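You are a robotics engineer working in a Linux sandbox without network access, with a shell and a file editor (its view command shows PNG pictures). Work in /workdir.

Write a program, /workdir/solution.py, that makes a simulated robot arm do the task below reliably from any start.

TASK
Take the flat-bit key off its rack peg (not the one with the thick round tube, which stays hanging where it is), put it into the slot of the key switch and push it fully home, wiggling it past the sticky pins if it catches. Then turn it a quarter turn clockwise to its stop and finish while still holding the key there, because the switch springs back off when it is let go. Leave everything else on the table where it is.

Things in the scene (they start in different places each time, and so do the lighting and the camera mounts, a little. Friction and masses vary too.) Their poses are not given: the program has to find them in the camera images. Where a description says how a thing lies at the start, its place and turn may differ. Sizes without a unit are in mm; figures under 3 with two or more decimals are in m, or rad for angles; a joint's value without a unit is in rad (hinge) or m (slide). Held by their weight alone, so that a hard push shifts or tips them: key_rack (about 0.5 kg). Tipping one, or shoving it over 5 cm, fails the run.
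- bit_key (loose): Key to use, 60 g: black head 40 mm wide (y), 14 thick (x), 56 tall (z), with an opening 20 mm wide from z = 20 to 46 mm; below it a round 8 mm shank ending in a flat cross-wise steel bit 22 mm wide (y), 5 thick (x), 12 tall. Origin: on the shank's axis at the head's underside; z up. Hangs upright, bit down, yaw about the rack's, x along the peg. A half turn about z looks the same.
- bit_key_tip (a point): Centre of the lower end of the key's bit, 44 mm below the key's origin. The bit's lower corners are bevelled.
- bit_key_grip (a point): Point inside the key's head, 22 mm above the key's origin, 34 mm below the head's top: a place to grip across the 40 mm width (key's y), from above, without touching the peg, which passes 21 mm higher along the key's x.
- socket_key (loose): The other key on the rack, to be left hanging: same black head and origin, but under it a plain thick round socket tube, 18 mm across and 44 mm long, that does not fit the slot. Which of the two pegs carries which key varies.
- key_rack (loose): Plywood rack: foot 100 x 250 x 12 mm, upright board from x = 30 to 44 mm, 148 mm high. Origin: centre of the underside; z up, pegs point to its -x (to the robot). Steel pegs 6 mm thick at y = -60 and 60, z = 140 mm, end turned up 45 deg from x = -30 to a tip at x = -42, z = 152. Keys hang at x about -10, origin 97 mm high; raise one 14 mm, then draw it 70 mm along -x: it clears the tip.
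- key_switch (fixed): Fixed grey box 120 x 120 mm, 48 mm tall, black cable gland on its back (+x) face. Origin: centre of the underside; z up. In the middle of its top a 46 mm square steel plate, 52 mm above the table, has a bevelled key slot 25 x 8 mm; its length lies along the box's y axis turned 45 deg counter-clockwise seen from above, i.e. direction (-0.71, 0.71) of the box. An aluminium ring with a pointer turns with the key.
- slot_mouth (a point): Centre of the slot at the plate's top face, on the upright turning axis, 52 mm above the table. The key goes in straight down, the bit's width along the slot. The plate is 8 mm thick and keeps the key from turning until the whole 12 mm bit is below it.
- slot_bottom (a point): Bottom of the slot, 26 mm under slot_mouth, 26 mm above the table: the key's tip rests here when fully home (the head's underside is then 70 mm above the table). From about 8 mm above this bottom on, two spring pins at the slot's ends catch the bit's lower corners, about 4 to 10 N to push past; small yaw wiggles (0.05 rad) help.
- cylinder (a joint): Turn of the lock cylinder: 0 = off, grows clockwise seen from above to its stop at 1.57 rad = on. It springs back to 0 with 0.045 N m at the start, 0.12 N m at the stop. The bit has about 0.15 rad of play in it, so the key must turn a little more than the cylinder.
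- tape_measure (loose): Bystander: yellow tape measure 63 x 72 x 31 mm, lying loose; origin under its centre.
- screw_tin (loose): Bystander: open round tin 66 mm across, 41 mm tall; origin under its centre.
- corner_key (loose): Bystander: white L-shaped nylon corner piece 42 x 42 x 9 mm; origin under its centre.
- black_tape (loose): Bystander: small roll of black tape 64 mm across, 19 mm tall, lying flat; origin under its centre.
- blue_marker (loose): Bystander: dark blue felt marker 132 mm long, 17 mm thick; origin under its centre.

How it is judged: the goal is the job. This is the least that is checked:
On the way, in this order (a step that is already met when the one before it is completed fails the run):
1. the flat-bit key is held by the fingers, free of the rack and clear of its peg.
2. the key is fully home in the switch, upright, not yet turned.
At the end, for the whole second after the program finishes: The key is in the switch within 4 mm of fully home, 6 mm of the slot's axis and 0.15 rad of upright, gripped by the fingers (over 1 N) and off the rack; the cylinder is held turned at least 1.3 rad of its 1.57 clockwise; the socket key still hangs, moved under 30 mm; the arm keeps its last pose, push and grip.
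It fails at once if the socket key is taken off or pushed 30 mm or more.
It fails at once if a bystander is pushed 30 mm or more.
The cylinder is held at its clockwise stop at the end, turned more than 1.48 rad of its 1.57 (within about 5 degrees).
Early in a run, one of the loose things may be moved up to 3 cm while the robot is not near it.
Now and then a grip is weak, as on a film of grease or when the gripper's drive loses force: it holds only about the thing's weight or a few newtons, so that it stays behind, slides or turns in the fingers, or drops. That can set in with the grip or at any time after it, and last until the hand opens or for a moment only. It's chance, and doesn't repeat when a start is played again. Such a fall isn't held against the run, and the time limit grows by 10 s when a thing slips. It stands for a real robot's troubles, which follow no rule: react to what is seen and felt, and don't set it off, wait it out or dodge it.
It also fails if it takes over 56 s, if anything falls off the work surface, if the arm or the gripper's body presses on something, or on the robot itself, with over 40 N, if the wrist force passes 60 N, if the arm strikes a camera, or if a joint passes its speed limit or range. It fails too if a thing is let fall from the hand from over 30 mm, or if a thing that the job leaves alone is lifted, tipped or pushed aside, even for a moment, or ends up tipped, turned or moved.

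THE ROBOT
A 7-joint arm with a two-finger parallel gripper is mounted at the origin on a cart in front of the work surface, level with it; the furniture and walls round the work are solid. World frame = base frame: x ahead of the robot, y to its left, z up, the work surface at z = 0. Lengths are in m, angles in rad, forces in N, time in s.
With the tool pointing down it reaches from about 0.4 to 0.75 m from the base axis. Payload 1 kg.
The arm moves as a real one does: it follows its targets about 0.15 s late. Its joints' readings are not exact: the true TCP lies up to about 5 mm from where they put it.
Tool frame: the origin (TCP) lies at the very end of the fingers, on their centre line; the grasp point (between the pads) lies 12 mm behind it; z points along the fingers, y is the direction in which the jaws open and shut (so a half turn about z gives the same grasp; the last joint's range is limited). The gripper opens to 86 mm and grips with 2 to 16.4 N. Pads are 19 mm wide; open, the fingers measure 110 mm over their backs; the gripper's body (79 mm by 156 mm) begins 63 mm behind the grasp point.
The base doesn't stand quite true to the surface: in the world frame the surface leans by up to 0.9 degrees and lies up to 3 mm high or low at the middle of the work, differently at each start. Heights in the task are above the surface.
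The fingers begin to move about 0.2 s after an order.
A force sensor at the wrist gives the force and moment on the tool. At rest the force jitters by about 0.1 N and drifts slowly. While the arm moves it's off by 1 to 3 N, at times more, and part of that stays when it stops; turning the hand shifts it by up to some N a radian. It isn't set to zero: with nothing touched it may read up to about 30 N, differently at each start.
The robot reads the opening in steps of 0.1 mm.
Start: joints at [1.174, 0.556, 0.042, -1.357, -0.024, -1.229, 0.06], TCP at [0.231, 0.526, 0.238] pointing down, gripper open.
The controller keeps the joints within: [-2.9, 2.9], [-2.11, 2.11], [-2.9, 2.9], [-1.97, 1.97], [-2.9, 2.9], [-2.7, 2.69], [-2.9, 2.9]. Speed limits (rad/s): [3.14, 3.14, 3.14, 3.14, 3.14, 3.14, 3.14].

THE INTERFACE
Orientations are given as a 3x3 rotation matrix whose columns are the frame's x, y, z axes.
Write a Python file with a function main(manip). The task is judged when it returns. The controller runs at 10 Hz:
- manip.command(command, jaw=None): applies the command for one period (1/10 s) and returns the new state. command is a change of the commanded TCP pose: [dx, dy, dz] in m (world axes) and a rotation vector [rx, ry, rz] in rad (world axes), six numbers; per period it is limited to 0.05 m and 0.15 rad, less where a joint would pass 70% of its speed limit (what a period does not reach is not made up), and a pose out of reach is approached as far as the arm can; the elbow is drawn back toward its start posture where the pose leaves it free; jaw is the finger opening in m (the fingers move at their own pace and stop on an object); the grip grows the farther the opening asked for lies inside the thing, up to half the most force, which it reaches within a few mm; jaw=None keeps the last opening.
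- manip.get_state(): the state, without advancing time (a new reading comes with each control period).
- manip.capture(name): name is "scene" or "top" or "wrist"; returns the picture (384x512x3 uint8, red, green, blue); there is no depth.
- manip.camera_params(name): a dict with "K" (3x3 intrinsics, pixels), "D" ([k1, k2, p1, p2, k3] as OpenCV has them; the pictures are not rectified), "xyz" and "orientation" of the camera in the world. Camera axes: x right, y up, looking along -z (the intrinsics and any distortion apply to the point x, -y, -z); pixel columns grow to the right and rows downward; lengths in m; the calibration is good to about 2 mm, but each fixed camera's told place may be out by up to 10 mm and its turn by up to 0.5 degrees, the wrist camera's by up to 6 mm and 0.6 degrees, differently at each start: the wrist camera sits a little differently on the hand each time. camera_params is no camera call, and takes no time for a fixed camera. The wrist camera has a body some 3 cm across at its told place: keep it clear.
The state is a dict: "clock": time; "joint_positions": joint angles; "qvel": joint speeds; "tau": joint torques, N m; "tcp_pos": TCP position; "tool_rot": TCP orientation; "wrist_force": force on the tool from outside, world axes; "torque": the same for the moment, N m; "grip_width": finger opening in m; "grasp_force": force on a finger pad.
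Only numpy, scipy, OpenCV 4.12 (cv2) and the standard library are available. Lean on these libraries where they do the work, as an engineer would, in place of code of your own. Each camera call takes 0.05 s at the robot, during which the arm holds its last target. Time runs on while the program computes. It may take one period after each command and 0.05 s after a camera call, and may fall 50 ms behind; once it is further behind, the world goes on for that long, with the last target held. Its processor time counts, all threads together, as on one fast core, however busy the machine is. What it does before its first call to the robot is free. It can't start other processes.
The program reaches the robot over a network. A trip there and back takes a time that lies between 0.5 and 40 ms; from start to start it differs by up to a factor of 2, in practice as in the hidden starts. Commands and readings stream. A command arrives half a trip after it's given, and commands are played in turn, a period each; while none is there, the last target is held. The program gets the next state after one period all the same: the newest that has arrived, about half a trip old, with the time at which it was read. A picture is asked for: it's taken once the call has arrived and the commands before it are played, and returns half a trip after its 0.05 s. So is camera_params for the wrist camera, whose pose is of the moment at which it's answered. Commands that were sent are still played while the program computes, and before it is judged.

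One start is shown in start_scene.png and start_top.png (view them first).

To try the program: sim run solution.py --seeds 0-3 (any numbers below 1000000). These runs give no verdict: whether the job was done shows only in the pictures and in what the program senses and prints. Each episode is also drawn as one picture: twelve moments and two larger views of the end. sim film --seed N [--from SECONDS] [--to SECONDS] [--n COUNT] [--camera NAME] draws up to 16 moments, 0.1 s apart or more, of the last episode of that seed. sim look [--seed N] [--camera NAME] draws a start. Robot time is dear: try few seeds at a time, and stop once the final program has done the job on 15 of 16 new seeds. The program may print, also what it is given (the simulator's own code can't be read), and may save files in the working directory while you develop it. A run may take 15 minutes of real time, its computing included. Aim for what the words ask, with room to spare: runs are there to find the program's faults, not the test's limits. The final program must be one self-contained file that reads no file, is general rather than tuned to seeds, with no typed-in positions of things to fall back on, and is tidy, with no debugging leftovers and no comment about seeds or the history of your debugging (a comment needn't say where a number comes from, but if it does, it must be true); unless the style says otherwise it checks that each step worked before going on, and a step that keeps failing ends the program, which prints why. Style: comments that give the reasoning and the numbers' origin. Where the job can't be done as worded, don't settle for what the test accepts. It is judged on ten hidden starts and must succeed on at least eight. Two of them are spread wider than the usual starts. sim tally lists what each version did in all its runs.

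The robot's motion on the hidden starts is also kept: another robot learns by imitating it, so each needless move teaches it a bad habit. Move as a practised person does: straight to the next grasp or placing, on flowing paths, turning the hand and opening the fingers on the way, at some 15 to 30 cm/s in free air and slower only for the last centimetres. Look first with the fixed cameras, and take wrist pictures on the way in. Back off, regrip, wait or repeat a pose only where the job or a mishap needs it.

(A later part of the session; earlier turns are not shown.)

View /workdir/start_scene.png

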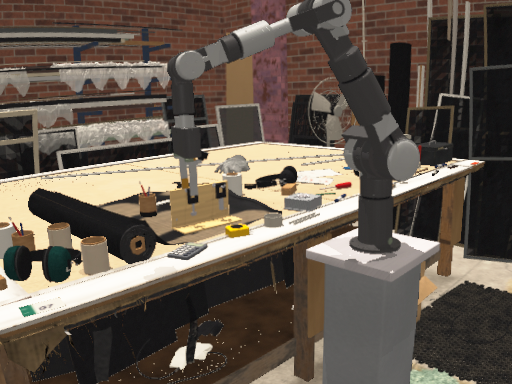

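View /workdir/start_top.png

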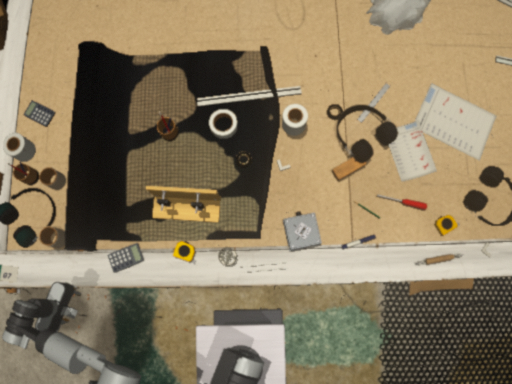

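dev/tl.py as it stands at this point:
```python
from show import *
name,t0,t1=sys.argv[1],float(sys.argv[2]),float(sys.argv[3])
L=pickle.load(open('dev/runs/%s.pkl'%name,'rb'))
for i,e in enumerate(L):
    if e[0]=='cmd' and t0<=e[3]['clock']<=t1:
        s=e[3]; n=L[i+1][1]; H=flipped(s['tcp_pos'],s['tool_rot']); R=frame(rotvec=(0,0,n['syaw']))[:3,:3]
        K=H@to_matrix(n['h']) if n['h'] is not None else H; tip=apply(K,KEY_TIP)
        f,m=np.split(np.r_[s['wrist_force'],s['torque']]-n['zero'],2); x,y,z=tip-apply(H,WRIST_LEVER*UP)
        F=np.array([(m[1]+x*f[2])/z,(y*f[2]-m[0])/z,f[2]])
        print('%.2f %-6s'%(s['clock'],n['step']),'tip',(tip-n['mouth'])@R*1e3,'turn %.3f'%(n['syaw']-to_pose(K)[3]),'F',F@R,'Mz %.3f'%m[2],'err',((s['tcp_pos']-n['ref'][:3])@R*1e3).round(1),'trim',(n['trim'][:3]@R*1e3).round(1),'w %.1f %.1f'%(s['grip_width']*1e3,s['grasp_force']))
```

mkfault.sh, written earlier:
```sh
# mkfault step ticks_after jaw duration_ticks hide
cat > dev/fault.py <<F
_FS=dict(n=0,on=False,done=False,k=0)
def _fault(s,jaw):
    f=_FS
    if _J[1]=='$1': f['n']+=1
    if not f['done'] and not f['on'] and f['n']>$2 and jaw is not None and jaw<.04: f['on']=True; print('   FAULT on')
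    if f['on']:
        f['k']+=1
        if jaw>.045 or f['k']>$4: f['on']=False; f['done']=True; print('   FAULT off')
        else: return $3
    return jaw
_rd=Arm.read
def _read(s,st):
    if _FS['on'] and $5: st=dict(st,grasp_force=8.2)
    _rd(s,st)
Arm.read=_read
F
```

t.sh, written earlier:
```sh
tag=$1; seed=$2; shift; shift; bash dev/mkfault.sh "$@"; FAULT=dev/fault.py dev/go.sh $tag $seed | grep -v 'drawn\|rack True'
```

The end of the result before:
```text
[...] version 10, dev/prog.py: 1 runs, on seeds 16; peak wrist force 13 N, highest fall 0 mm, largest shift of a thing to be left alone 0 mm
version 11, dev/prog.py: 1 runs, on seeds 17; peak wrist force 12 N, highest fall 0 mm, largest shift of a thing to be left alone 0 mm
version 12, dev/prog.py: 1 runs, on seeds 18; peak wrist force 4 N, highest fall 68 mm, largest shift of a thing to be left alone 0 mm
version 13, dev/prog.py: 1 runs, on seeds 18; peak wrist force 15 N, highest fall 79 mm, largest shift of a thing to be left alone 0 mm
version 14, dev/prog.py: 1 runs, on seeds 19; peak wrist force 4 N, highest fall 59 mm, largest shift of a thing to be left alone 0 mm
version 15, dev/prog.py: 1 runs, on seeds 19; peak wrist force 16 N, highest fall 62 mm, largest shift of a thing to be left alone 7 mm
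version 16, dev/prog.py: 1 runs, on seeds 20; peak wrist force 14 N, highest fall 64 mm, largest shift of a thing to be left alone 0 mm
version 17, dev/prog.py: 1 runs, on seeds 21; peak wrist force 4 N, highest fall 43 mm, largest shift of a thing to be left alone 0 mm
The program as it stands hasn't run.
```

```bash
cd /workdir && cat dev/mkfault.sh; cat dev/show.py; ls dev/runs; cat dev/runs/*_16.txt | head -60
```

```text
# mkfault step ticks_after jaw duration_ticks hide
cat > dev/fault.py <<F
_FS=dict(n=0,on=False,done=False,k=0)
def _fault(s,jaw):
    f=_FS
    if _J[1]=='$1': f['n']+=1
    if not f['done'] and not f['on'] and f['n']>$2 and jaw is not None and jaw<.04: f['on']=True; print('   FAULT on')
    if f['on']:
        f['k']+=1
        if jaw>.045 or f['k']>$4: f['on']=False; f['done']=True; print('   FAULT off')
        else: return $3
    return jaw
_rd=Arm.read
def _read(s,st):
    if _FS['on'] and $5: st=dict(st,grasp_force=8.2)
    _rd(s,st)
Arm.read=_read
F
import sys; sys.path.insert(0,'.')
from solution import *
import pickle
np.set_printoptions(precision=2,suppress=True,linewidth=200)
def draw(raw,edges,box,f=2.4,reach=2):
    im=cv2.resize(raw[...,::-1],None,fx=f,fy=f,interpolation=cv2.INTER_CUBIC)
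    for e in edges:
        if not e.usable: continue
        sh,w=e.match(reach)
        for p,s,ww in zip(e.pixels,sh,w):
            cv2.circle(im,tuple(int(v) for v in ((p+.5)*f-.5)*16),16,(0,255,0) if ww>.3 and abs(s)<1 else (0,0,255),-1,cv2.LINE_AA,4)
    x,y,w,h=[int(v*f) for v in box]; return im[y:y+h,x:x+w].copy()
def shots(name):
    L=pickle.load(open('dev/runs/%s.pkl'%name,'rb')); out=[];st=None
    lens=[e[2] for e in L if e[0]=='par' and e[1]=='wrist'][0]
    for e in L:
        if e[0]=='img' and e[1]=='wrist': img=e[2]
        if e[0] in('cmd','state'): st=e[-1]
        if e[0]=='note':
            n=e[1]
            if 'view' in n: out.append(dict(n,raw=img,lens=lens,v=View(img,lens,n['view'],[(p,n['hand']) for p in hand_parts(n['width'])]),t=st['clock']))
            elif out and 'ref' not in n: out[-1].update(n)
    return out
if __name__=='__main__':
    ims=[]; full='full' in sys.argv
    S=shots(sys.argv[1])
    if len(sys.argv)>3: S=S[int(sys.argv[2]):int(sys.argv[3])]
    for s in S:
        v=s['v']; E=[]
        if 'rack' in s: E.append(RACK.outline(v,s['rack'],.004))
        if 'lying' in s: E.append(Outline(v,key_parts('bit'),[s['lying']],.002))
        if 'held' in s:
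            K=s['hand']@to_matrix(s['held']); E.append(Outline(v,key_parts('bit'),[K],.002)); v.screens+=[(p,K) for p in key_parts('bit')]
        if 'switch' in s: E.append(SWITCH_MARKS.outline(v,s['switch'],.003))
        im=draw(s['raw'],E,(0,0,512,384),1.3) if full else draw(s['raw'],E,(110,90,280,250)); cv2.putText(im,'%.1f'%s['t'],(5,25),0,1,(255,255,0),2); ims.append(im)
    while len(ims)%3: ims.append(ims[0]*0)
    cv2.imwrite('dev/m.png',np.vstack([np.hstack(ims[i:i+3]) for i in range(0,len(ims),3)]))
a_0.pkl
a_0.txt
a_3.pkl
a_3.txt
b_11.pkl
b_11.txt
b_3.pkl
b_3.txt
c_1.pkl
c_1.txt
c_2.pkl
c_2.txt
c_4.pkl
c_4.txt
c_5.pkl
c_5.txt
c_6.pkl
c_6.txt
c_7.pkl
c_7.txt
d_1.pkl
d_1.txt
d_10.pkl
d_10.txt
d_12.pkl
d_12.txt
d_13.pkl
d_13.txt
d_14.pkl
d_14.txt
d_6.pkl
d_6.txt
d_8.pkl
d_8.txt
d_9.pkl
d_9.txt
f1_15.pkl
f1_15.txt
f2_16.pkl
f2_16.txt
f3_17.pkl
f3_17.txt
f4_18.pkl
f4_18.txt
f4_19.pkl
f4_19.txt
f4_20.pkl
f4_20.txt
f4_21.pkl
f4_21.txt
seed 16: ran (18.51 s, 0.19 s of it while the program computed)
  peaks (forces smoothed over 0.04 s; joint_speed as a share of its limit): {'wrist_N': 12.76, 'joint_speed': 0.42}
  printed:
    top [ 0.63  0.19  0.   -0.1 ] [ 0.55 -0.07  0.    0.91] ev -0.50 0.26
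    0.28 > reach
       2.30 rack True 0.86 [630.87 198.56  -3.39 -98.89] key [612.47 140.8  106.08 -93.41] ev -1.41 0.05
    2.75 > grip
       3.32 rack True 0.86 [ 630.25  199.59   -2.63 -100.29] key [612.28 141.73 107.06 -85.95] ev -2.54 0.02
       4.38 held 0.91 [  0.38  -0.3  -10.97 -11.91   8.33 -11.09] 0.01
    4.38 > unhook
       5.14 held 0.91 [  0.76  -0.21 -25.7   -0.21  10.4   -3.7 ] 0.02
    5.1 s: the key slid in the fingers on its peg
       5.20 held 0.97 [  0.6   -0.2  -26.42   0.05  15.38  -3.3 ] 0.0
       6.76 rack True 0.85 [ 630.38  199.35   -3.65 -100.43] key [612.89 141.47 106.02 -92.24] ev -3.68 0.02
       6.76 on peg True 0.03
    6.76 > grip
       7.22 rack True 0.86 [ 630.33  199.32   -3.72 -100.51] key [612.84 141.47 105.93 -81.28] ev -4.78 0.03
       8.39 held 0.89 [  0.29  -0.52 -10.66  -6.54  11.86 -21.07] 0.01
    8.39 > unhook
       9.15 held 0.91 [  0.19  -0.72 -10.67   1.66  13.95 -25.59] 0.0
    9.75 > carry
       10.92 held 0.99 [  0.16  -0.52 -10.78  -5.54  10.95 -21.67] 0.0
       10.92 switch True 0.93 [548.04 -65.05   0.85 888.9 ] [31.27 27.44 37.95] 0.225 0.02
    11.12 > insert
       11.98 held 0.99 [  0.2   -0.52 -10.75  -4.99  11.09 -21.85] 0.01
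       11.98 switch True 0.88 [548.33 -65.3    0.81 889.01] [ 0.96 -3.78 24.75] 0.002 0.01
    12.68 > push
       14.64 held 1.0 [  0.09  -0.34 -10.6   -2.97  13.86 -14.56] 0.0
       14.64 switch True 0.92 [548.5  -65.13   0.7  890.06] [ -0.1   -0.37 -25.84] -0.001 0.01
    14.64 > turn
       FAULT on
       17.21 held 0.98 [  0.22  -0.41 -10.54  18.63  23.62 -12.21] 0.0
       17.21 switch True 0.97 [548.1  -64.81   0.72 889.78] [ -0.18   0.04 -25.48] 1.719 0.01
    17.2 s: the key is held at the stop, turned 1.72 rad
seed 16 drawn, picture: /workdir/pics/film_36_16.png
```

```bash
cd /workdir && bash dev/t.sh g1 22 push 3 0.04 999 1 | grep -v '^ *[0-9.]* held [01]' ; bash dev/t.sh g2 23 turn 8 0.0403 999 1
```

```text
seed 22: ran (17.63 s, 0.14 s of it while the program computed)
  peaks (forces smoothed over 0.04 s; joint_speed as a share of its limit): {'wrist_N': 12.76, 'joint_speed': 0.33}
  printed:
    top [0.54 0.15 0.   0.27] [ 0.63 -0.07  0.    1.03] ev -0.35 0.32
    0.28 > reach
    2.70 > grip
    4.43 > unhook
    5.70 > carry
       6.77 switch True 0.84 [ 633.01  -75.63   -3.81 1020.69] [10.98 55.23 42.44] 0.201 0.03
    7.07 > insert
       7.93 switch True 0.9 [ 634.59  -75.88   -3.41 1027.28] [-1.32 -2.01 24.45] 0.014 0.01
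    8.63 > push
       FAULT on
       10.90 switch True 0.9 [ 634.18  -76.29   -3.62 1026.36] [  0.45  -0.02 -18.74] -0.005 0.0
    10.9 s: the key is not home in a firm grip
    10.90 > regrip
       FAULT off
       11.37 standing 1.0 [  0.15   0.44 -18.29 -10.06 -28.46  -0.36] 0.01
       12.13 standing 1.0 [  0.18   0.31 -18.49  -5.38 -24.71  -0.62] 0.01
       12.60 switch True 0.88 [ 634.15  -76.36   -3.69 1026.44] [  0.46  -0.11 -18.21] -0.012 0.01
    12.60 > push
       13.76 switch True 0.89 [ 634.11  -76.4    -3.51 1026.11] [  0.12  -1.34 -26.22] -0.002 0.01
    13.76 > turn
       16.32 switch True 0.99 [ 633.99  -76.7    -3.67 1025.3 ] [ -0.15  -0.34 -25.82] 1.715 0.01
    16.3 s: the key is held at the stop, turned 1.71 rad
seed 23: ran (18.42 s, 0.31 s of it while the program computed)
  peaks (forces smoothed over 0.04 s; joint_speed as a share of its limit): {'wrist_N': 18.97, 'joint_speed': 0.42}
  printed:
    top [ 0.51  0.18  0.   -0.23] [ 0.49 -0.1   0.    0.79] ev -0.56 0.31
    0.30 > reach
    2.48 > grip
       4.12 held 0.96 [  0.89  -0.28 -11.4    2.96   1.26 -10.02] 0.01
    4.12 > unhook
       4.88 held 0.96 [  0.93  -0.31 -11.36   4.1    1.53 -11.05] 0.01
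    5.38 > carry
       6.65 held 0.98 [  0.94  -0.26 -11.27   2.24   3.5  -10.51] 0.01
       6.65 switch True 0.97 [487.97 -94.01   1.27 795.36] [23.86 39.78 41.07] 0.236 0.03
    6.95 > insert
       7.82 held 0.95 [  1.01  -0.28 -11.12   1.7    5.08 -10.7 ] 0.01
       7.82 switch True 0.94 [489.89 -95.58   1.   804.06] [ 0.18 -0.11 23.94] 0.008 0.01
    8.52 > push
       12.38 held 0.95 [  0.53  -0.06 -15.62   0.34  15.98  -1.56] 0.03
       12.38 switch True 0.92 [489.59 -95.63   0.4  801.49] [ -0.48   0.   -25.7 ] 0.010 0.01
    12.4 s: the key is not home in a firm grip
    12.38 > regrip
       12.85 standing 0.99 [  0.1   -0.88 -25.42   8.95   7.27  -4.7 ] 0.05
       13.37 standing 1.0 [ -0.61  -0.9  -25.67   8.61   7.98  -3.52] 0.05
       13.88 held 0.98 [ -0.76   0.27 -15.3    1.1   10.44  11.32] 0.01
       13.88 switch True 0.88 [489.54 -95.6    0.36 803.38] [ -0.42  -0.25 -25.52] 0.009 0.01
    13.88 > push
       14.35 held 0.98 [ -0.86   0.35 -15.08  -1.91  17.08  14.03] 0.01
       14.35 switch True 0.88 [489.57 -95.63   0.31 802.63] [ -0.56  -0.26 -25.42] 0.012 0.01
    14.35 > turn
       FAULT on
       17.12 held 0.99 [ -0.39   0.02 -15.42  56.1    8.77   4.41] 0.0
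       17.12 switch True 0.94 [489.28 -95.07   0.81 802.18] [  0.07   0.1  -26.25] 1.725 0.01
    17.1 s: the key is held at the stop, turned 1.72 rad
```

```bash
cd /workdir && python dev/tl.py g2_23 8.4 17.5
```

```text
8.42 insert tip [-0.17  0.83  7.03] turn 0.001 F [ 0.25 -0.41 -1.85] Mz -0.559 err [-0.1  0.8  3. ] trim [-0.5  1.5 -0.3] w 40.0 8.2
8.52 insert tip [-0.17  0.6   4.89] turn 0.000 F [ 0.21 -0.33 -1.91] Mz -0.571 err [-0.1  0.6  2.6] trim [-0.5  1.4 -0.1] w 40.0 8.2
8.62 push   tip [-0.04  0.34  3.15] turn 0.000 F [ 0.01  0.02 -0.16] Mz -0.000 err [-0.   0.3  2.9] trim [-0.5  1.2 -0.1] w 40.0 8.2
8.72 push   tip [0.01 0.13 1.33] turn -0.000 F [-0.   -0.01 -0.03] Mz 0.004 err [0.  0.1 3.1] trim [-0.5  1.2 -0.1] w 40.0 8.2
8.82 push   tip [ 0.01  0.08 -0.65] turn -0.000 F [-0.   -0.02 -0.25] Mz 0.000 err [0.  0.1 3.1] trim [-0.5  1.2 -0.1] w 40.0 8.2
8.92 push   tip [-0.02  0.05 -2.65] turn -0.000 F [0.01 0.03 0.19] Mz 0.011 err [-0.   0.1  3.1] trim [-0.5  1.2 -0.1] w 40.0 8.2
9.02 push   tip [-0.03  0.07 -4.69] turn -0.000 F [ 0.01  0.04 -0.26] Mz -0.003 err [-0.   0.1  3.1] trim [-0.5  1.1 -0.1] w 40.0 8.2
9.12 push   tip [-0.33 -0.21 -6.39] turn -0.000 F [-0.48 -0.05  0.06] Mz -0.001 err [-0.3 -0.2  3.4] trim [-0.5  1.1 -0.1] w 40.0 8.2
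9.22 push   tip [-0.42  0.18 -8.83] turn 0.000 F [-0.46 -0.01  0.3 ] Mz 0.004 err [-0.4  0.1  2.9] trim [-0.3  1.2 -0.1] w 40.0 8.2
9.32 push   tip [ -0.42   0.16 -10.78] turn 0.000 F [-0.62  0.03  0.3 ] Mz 0.012 err [-0.4  0.1  3. ] trim [-0.2  1.1 -0.1] w 40.0 8.2
9.42 push   tip [ -0.37  -0.18 -12.67] turn 0.000 F [-1.   -0.3   0.44] Mz 0.007 err [-0.3 -0.2  3.1] trim [-0.1  1.1 -0.1] w 40.0 8.2
9.52 push   tip [ -0.35  -0.51 -13.7 ] turn 0.000 F [-1.41  0.97  5.97] Mz 0.005 err [-0.1 -0.4  4.1] trim [-0.1  1.1 -0.1] w 40.0 8.2
9.62 push   tip [ -0.3   -1.06 -15.17] turn 0.000 F [-1.43  0.95  6.79] Mz 0.012 err [ 0.1 -1.1  2.6] trim [-0.1  1.1 -0.1] w 40.0 8.2
9.72 push   tip [ -0.35  -0.84 -16.48] turn 0.000 F [-1.43  0.43  5.08] Mz 0.009 err [ 0.3 -1.1  2.2] trim [-0.1  1.1 -0.1] w 40.0 8.2
9.82 push   tip [ -0.36  -0.67 -17.51] turn 0.000 F [-1.3   0.15  4.03] Mz 0.012 err [ 0.5 -1.1  2.4] trim [-0.1  1.1 -0.1] w 40.0 8.2
9.92 push   tip [ -0.38  -0.62 -18.74] turn -0.000 F [-1.21 -0.16  4.49] Mz 0.010 err [ 0.7 -1.   2.5] trim [-0.1  1.1 -0.1] w 40.0 8.2
10.02 push   tip [ -0.36  -0.61 -19.87] turn -0.000 F [-1.06 -0.25  5.45] Mz -0.012 err [ 0.9 -1.   2.6] trim [-0.1  1.1 -0.1] w 40.0 8.2
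10.12 push   tip [ -0.36  -0.59 -20.95] turn -0.000 F [-0.95  0.31  8.01] Mz -0.007 err [ 1.1 -0.9  2.7] trim [-0.1  1.1 -0.1] w 40.0 8.2
10.22 push   tip [ -0.33  -0.65 -21.01] turn -0.001 F [-1.24  1.74 13.84] Mz 0.001 err [ 1.2 -1.   3.4] trim [-0.1  1.1 -0.1] w 40.0 8.2
10.32 push   tip [ -0.22  -0.69 -21.08] turn -0.001 F [-1.24  2.53 16.23] Mz 0.005 err [ 1.6 -1.4  3.2] trim [-0.1  1.1 -0.1] w 40.0 8.2
10.42 push   tip [ -0.16  -0.72 -21.13] turn -0.001 F [-0.93  2.52 16.7 ] Mz 0.010 err [ 2.  -1.9  2.6] trim [-0.1  1.1 -0.1] w 40.0 8.2
10.52 push   tip [ -0.18  -0.68 -21.16] turn -0.004 F [-0.72  2.23 18.04] Mz -0.019 err [ 2.2 -2.4  2.1] trim [-0.1  1.1 -0.1] w 40.0 8.2
10.62 push   tip [ -0.06  -0.72 -21.26] turn -0.021 F [ 0.02  1.58 18.36] Mz -0.040 err [ 2.4 -2.8  1.2] trim [-0.1  1.1 -0.1] w 40.0 8.2
10.72 push   tip [ -0.07  -0.7  -21.28] turn -0.029 F [ 0.25  1.33 19.69] Mz -0.059 err [ 2.4 -3.1  0.4] trim [-0.1  1.1 -0.1] w 40.0 8.2
10.82 push   tip [ -0.04  -0.7  -21.32] turn -0.018 F [-0.17  0.49 16.86] Mz 0.009 err [ 2.4 -3.3 -0.7] trim [-0.1  1.1 -0.1] w 40.0 8.2
10.92 push   tip [ -0.12  -0.62 -21.27] turn 0.014 F [ 0.71 -1.61 11.97] Mz 0.022 err [ 2.3 -3.1 -1.2] trim [-0.1  1.1 -0.1] w 40.0 8.2
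11.02 push   tip [ -0.13  -0.56 -21.25] turn 0.027 F [ 0.84 -2.8   9.55] Mz 0.011 err [ 2.1 -2.7 -1. ] trim [-0.1  1.1 -0.1] w 40.0 8.2
11.12 push   tip [ -0.13  -0.54 -21.25] turn 0.015 F [ 0.99 -2.66  9.61] Mz -0.021 err [ 1.9 -2.1 -0.5] trim [-0.1  1.1 -0.1] w 40.0 8.2
11.22 push   tip [ -0.14  -0.49 -21.27] turn -0.015 F [ 1.11 -1.07 13.15] Mz -0.047 err [ 1.6 -1.6 -0. ] trim [-0.1  1.1 -0.1] w 40.0 8.2
11.32 push   tip [ -0.12  -0.54 -21.27] turn -0.028 F [ 0.98 -0.65 14.66] Mz -0.047 err [ 1.5 -1.4 -0. ] trim [-0.1  1.1 -0.1] w 40.0 8.2
11.42 push   tip [ -0.12  -0.49 -21.28] turn -0.018 F [ 0.67 -1.06 12.71] Mz 0.024 err [ 1.4 -1.2 -0.3] trim [-0.1  1.1 -0.1] w 40.0 8.2
11.52 push   tip [ -0.09  -0.45 -21.21] turn 0.015 F [ 0.33 -2.32  6.82] Mz 0.014 err [ 1.2 -1.  -0.2] trim [-0.1  1.1 -0.1] w 40.0 8.2
11.62 push   tip [ -0.1   -0.42 -21.21] turn 0.027 F [ 0.31 -2.11  7.08] Mz 0.024 err [ 1.1 -0.5  0.8] trim [-0.1  1.1 -0.1] w 40.0 8.2
11.72 push   tip [ -0.08  -0.42 -21.22] turn 0.015 F [ 0.39 -1.94  7.48] Mz -0.019 err [ 1.  -0.1  1.6] trim [-0.1  1.1 -0.1] w 40.0 8.2
11.82 push   tip [ -0.1   -0.49 -21.26] turn -0.015 F [ 0.55 -0.01 11.55] Mz -0.030 err [0.9 0.2 2.4] trim [-0.1  1.1 -0.1] w 40.0 8.2
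11.92 push   tip [ -0.09  -0.5  -21.27] turn -0.028 F [ 0.44  0.76 13.69] Mz -0.042 err [0.9 0.1 2.6] trim [-0.1  1.1 -0.1] w 40.0 8.2
12.02 push   tip [ -0.06  -0.53 -21.3 ] turn -0.018 F [-0.11  1.8  18.9 ] Mz 0.015 err [ 0.9 -0.   2.5] trim [-0.1  1.1 -0.1] w 40.0 8.2
12.12 push   tip [  0.2   -0.54 -21.8 ] turn 0.014 F [-0.15  1.2  16.34] Mz 0.042 err [ 1.2 -0.4  1.1] trim [-0.1  1.1 -0.1] w 40.0 8.2
12.22 push   tip [  0.18  -0.5  -21.8 ] turn 0.027 F [-0.08  0.67 14.68] Mz 0.054 err [ 1.2 -0.5  0.6] trim [-0.1  1.1 -0.1] w 40.0 8.2
12.32 push   tip [  0.21  -0.54 -21.79] turn 0.019 F [ 0.04  0.79 14.99] Mz -0.010 err [ 1.2 -0.5  0.6] trim [-0.1  1.1 -0.1] w 40.0 8.2
12.48 regrip tip [ -0.67  -0.11 -25.68] turn 0.005 F [ 0.33  0.65 14.48] Mz -0.019 err [ 1.2 -0.5  0.6] trim [-0.1  1.1 -0.1] w 40.0 8.2
12.58 regrip tip [ -0.68  -0.11 -25.69] turn 0.004 F [ 0.49  0.74 14.46] Mz -0.028 err [ 1.2 -0.5  0.6] trim [-0.1  1.1 -0.1] w 40.0 8.2
12.68 regrip tip [ -2.85   4.01 -29.15] turn 0.003 F [-0.14  0.38 -1.39] Mz 0.014 err [-0.7  3.1 -2.9] trim [-0.1  1.1 -0.1] w 48.5 0.0
12.78 regrip tip [ -1.13   0.8  -26.88] turn -0.000 F [ 0.18 -0.5   2.13] Mz 0.010 err [ 0.8  0.3 -0.6] trim [-0.1  1.1 -0.1] w 61.4 0.0
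13.00 regrip tip [ -2.96   3.18 -28.32] turn -0.001 F [-0.14  0.26  0.51] Mz -0.004 err [-1.7  2.1 -1.4] trim [-0.1  1.1 -0.1] w 64.0 0.0
13.10 regrip tip [ -1.96   1.91 -27.43] turn -0.002 F [ 0.14 -0.15  0.82] Mz 0.007 err [-1.1  1.2 -0.5] trim [0.2 0.  0.9] w 64.0 0.0
13.20 regrip tip [ -2.69   2.2  -28.34] turn 0.002 F [-0.06  0.13  0.14] Mz 0.006 err [-2.2  1.7 -1.4] trim [0.2 0.  0.8] w 64.0 0.0
13.30 regrip tip [ -0.41   0.47 -27.37] turn 0.004 F [ 0.08 -0.04  0.62] Mz 0.013 err [-0.3  0.5 -0.4] trim [ 0.8 -0.3  1.3] w 64.0 0.0
13.52 regrip tip [  0.92  -1.07 -24.75] turn 0.007 F [-0.07 -0.05 -0.09] Mz 0.011 err [ 0.9 -0.7  0.7] trim [ 0.4 -0.2  1.3] w 64.0 0.0
13.62 regrip tip [  0.91  -1.4  -24.44] turn 0.008 F [ 0.02 -0.07 -0.44] Mz 0.001 err [ 1.1 -1.   1.1] trim [0.1 0.1 0.9] w 64.0 0.0
13.72 regrip tip [  0.69  -1.39 -24.36] turn 0.008 F [-0.13  0.   -0.45] Mz 0.007 err [ 1.1 -1.1  1.2] trim [-0.1  0.4  0.6] w 55.3 0.0
13.82 regrip tip [  0.47  -1.01 -24.27] turn 0.009 F [0.09 1.03 2.88] Mz -0.029 err [ 1.  -0.8  1.4] trim [-0.3  0.6  0.3] w 40.1 8.2
13.98 push   tip [ -0.65  -0.35 -25.52] turn 0.009 F [0.02 1.63 2.07] Mz 0.019 err [ 1.  -1.1  3. ] trim [-0.5  0.7 -0. ] w 40.1 8.2
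14.08 push   tip [ -0.58  -0.43 -25.53] turn 0.010 F [-0.04  3.08  2.92] Mz 0.030 err [ 1.1 -1.5  4.6] trim [-0.5  0.7 -0. ] w 40.1 8.2
14.18 push   tip [ -0.46  -0.56 -25.61] turn 0.010 F [-0.29  5.14  9.92] Mz 0.019 err [ 1.2 -2.2  6.1] trim [-0.5  0.7 -0. ] w 40.1 8.3
14.28 push   tip [ -0.35  -0.59 -25.67] turn 0.010 F [-0.47  5.77 13.97] Mz -0.014 err [ 1.3 -2.2  1.9] trim [-0.5  0.7 -0. ] w 40.1 8.3
14.45 turn   tip [ -0.79  -0.34 -25.4 ] turn 0.012 F [-0.26  5.32 12.95] Mz -0.002 err [ 1.4 -3.3  1.1] trim [-0.5  0.7 -0. ] w 40.1 8.3
14.55 turn   tip [ -0.93  -0.31 -25.38] turn 0.017 F [-0.12  4.19 10.45] Mz 0.028 err [ 1.4 -4.2  0.3] trim [-0.5  0.7 -0. ] w 40.1 8.2
14.65 turn   tip [ -1.12  -0.17 -25.33] turn 0.044 F [0.33 1.5  5.48] Mz 0.072 err [ 1.2 -4.7 -0.2] trim [-0.5  0.7 -0. ] w 40.1 8.2
14.75 turn   tip [ -1.4    0.25 -25.18] turn 0.101 F [ 0.99 -2.06 -3.8 ] Mz 0.108 err [ 0.8 -4.3 -0.3] trim [-0.5  0.7 -0. ] w 40.0 8.1
14.85 turn   tip [ -1.37   1.08 -24.8 ] turn 0.182 F [ 0.76 -2.74 -5.11] Mz 0.210 err [ 0.5 -3.2  0.6] trim [-0.5  0.7 -0. ] w 40.0 8.2
14.95 turn   tip [ -1.27   1.31 -24.78] turn 0.282 F [ 0.77 -2.13 -3.56] Mz 0.281 err [ 0.4 -2.7  1.3] trim [-0.5  0.7 -0. ] w 40.0 8.2
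15.05 turn   tip [ -1.08   1.56 -24.83] turn 0.389 F [ 0.71 -0.93 -1.22] Mz 0.348 err [ 0.3 -2.4  1.8] trim [-0.5  0.7 -0. ] w 40.0 8.2
15.15 turn   tip [ -0.81   1.68 -24.85] turn 0.497 F [0.53 0.04 2.83] Mz 0.441 err [ 0.5 -2.3  2.1] trim [-0.5  0.7 -0. ] w 40.0 8.2
15.25 turn   tip [ -0.61   1.84 -24.89] turn 0.607 F [0.43 0.75 3.99] Mz 0.508 err [ 0.6 -2.2  2.1] trim [-0.5  0.7 -0. ] w 40.0 8.2
15.35 turn   tip [ -0.34   1.96 -24.89] turn 0.714 F [0.48 1.14 4.84] Mz 0.642 err [ 0.8 -2.1  2. ] trim [-0.5  0.7 -0. ] w 40.0 8.2
15.45 turn   tip [ -0.08   2.05 -24.88] turn 0.823 F [0.42 1.18 4.58] Mz 0.683 err [ 1.  -2.   1.8] trim [-0.5  0.7 -0. ] w 40.0 4.6
15.55 turn   tip [  0.18   2.15 -25.06] turn 0.934 F [0.87 0.98 4.39] Mz 0.717 err [ 1.2 -2.   1.5] trim [-0.5  0.7 -0. ] w 40.4 3.7
15.65 turn   tip [  0.41   2.21 -25.06] turn 1.045 F [0.96 0.92 2.96] Mz 0.696 err [ 1.3 -1.9  1.4] trim [-0.5  0.7 -0. ] w 40.4 3.3
15.75 turn   tip [  0.69   2.21 -25.04] turn 1.155 F [1.13 0.96 4.03] Mz 0.699 err [ 1.5 -2.   1.4] trim [-0.5  0.7 -0. ] w 40.4 3.3
15.85 turn   tip [  0.96   2.15 -25.04] turn 1.265 F [1.23 0.84 3.3 ] Mz 0.697 err [ 1.6 -2.1  1.4] trim [-0.5  0.7 -0. ] w 40.4 3.3
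15.95 turn   tip [  1.2    2.14 -25.02] turn 1.371 F [1.37 0.78 3.47] Mz 0.696 err [ 1.7 -2.2  1.4] trim [-0.5  0.7 -0. ] w 40.4 3.3
16.05 turn   tip [  1.41   2.1  -25.02] turn 1.466 F [1.44 0.69 2.48] Mz 0.693 err [ 1.8 -2.3  1.3] trim [-0.5  0.7 -0. ] w 40.4 3.3
16.15 turn   tip [  1.62   2.08 -25.  ] turn 1.544 F [1.52 0.67 2.64] Mz 0.667 err [ 1.8 -2.4  1.4] trim [-0.5  0.7 -0. ] w 40.4 3.3
16.25 turn   tip [  1.74   2.07 -25.01] turn 1.600 F [1.52 0.54 2.36] Mz 0.647 err [ 1.8 -2.5  1.4] trim [-0.5  0.7 -0. ] w 40.4 3.3
16.35 turn   tip [  1.82   2.07 -25.02] turn 1.641 F [1.57 0.48 2.34] Mz 0.639 err [ 1.8 -2.6  1.4] trim [-0.5  0.7 -0. ] w 40.4 3.3
16.45 turn   tip [  1.87   2.   -25.04] turn 1.674 F [1.45 0.48 2.47] Mz 0.637 err [ 1.7 -2.8  1.5] trim [-0.5  0.7 -0. ] w 40.4 3.3
16.55 turn   tip [  1.79   1.8  -25.03] turn 1.703 F [2.35 0.68 1.92] Mz 0.609 err [ 1.6 -3.1  1.5] trim [-0.5  0.7 -0. ] w 40.4 3.4
16.65 turn   tip [  1.89   1.98 -25.08] turn 1.727 F [1.59 0.25 3.79] Mz 0.617 err [ 1.5 -3.1  1.6] trim [-0.5  0.7 -0. ] w 40.4 3.5
16.75 turn   tip [  1.84   1.98 -25.21] turn 1.752 F [1.62 0.54 7.77] Mz 0.626 err [ 1.4 -3.2  1.4] trim [-0.5  0.7 -0. ] w 40.4 4.1
16.85 turn   tip [  1.84   1.87 -25.38] turn 1.774 F [ 1.5   1.   10.25] Mz 0.736 err [ 1.3 -3.5  0.8] trim [-0.5  0.7 -0. ] w 40.4 6.3
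16.95 turn   tip [  1.87   1.9  -25.42] turn 1.791 F [1.1  0.82 9.44] Mz 0.800 err [ 1.4 -3.5  0.8] trim [-0.5  0.7 -0. ] w 40.5 7.5
17.05 turn   tip [  1.9    1.96 -25.41] turn 1.787 F [1.32 0.58 8.93] Mz 0.737 err [ 1.4 -3.5  0.8] trim [-0.5  0.7 -0. ] w 40.5 7.1
```

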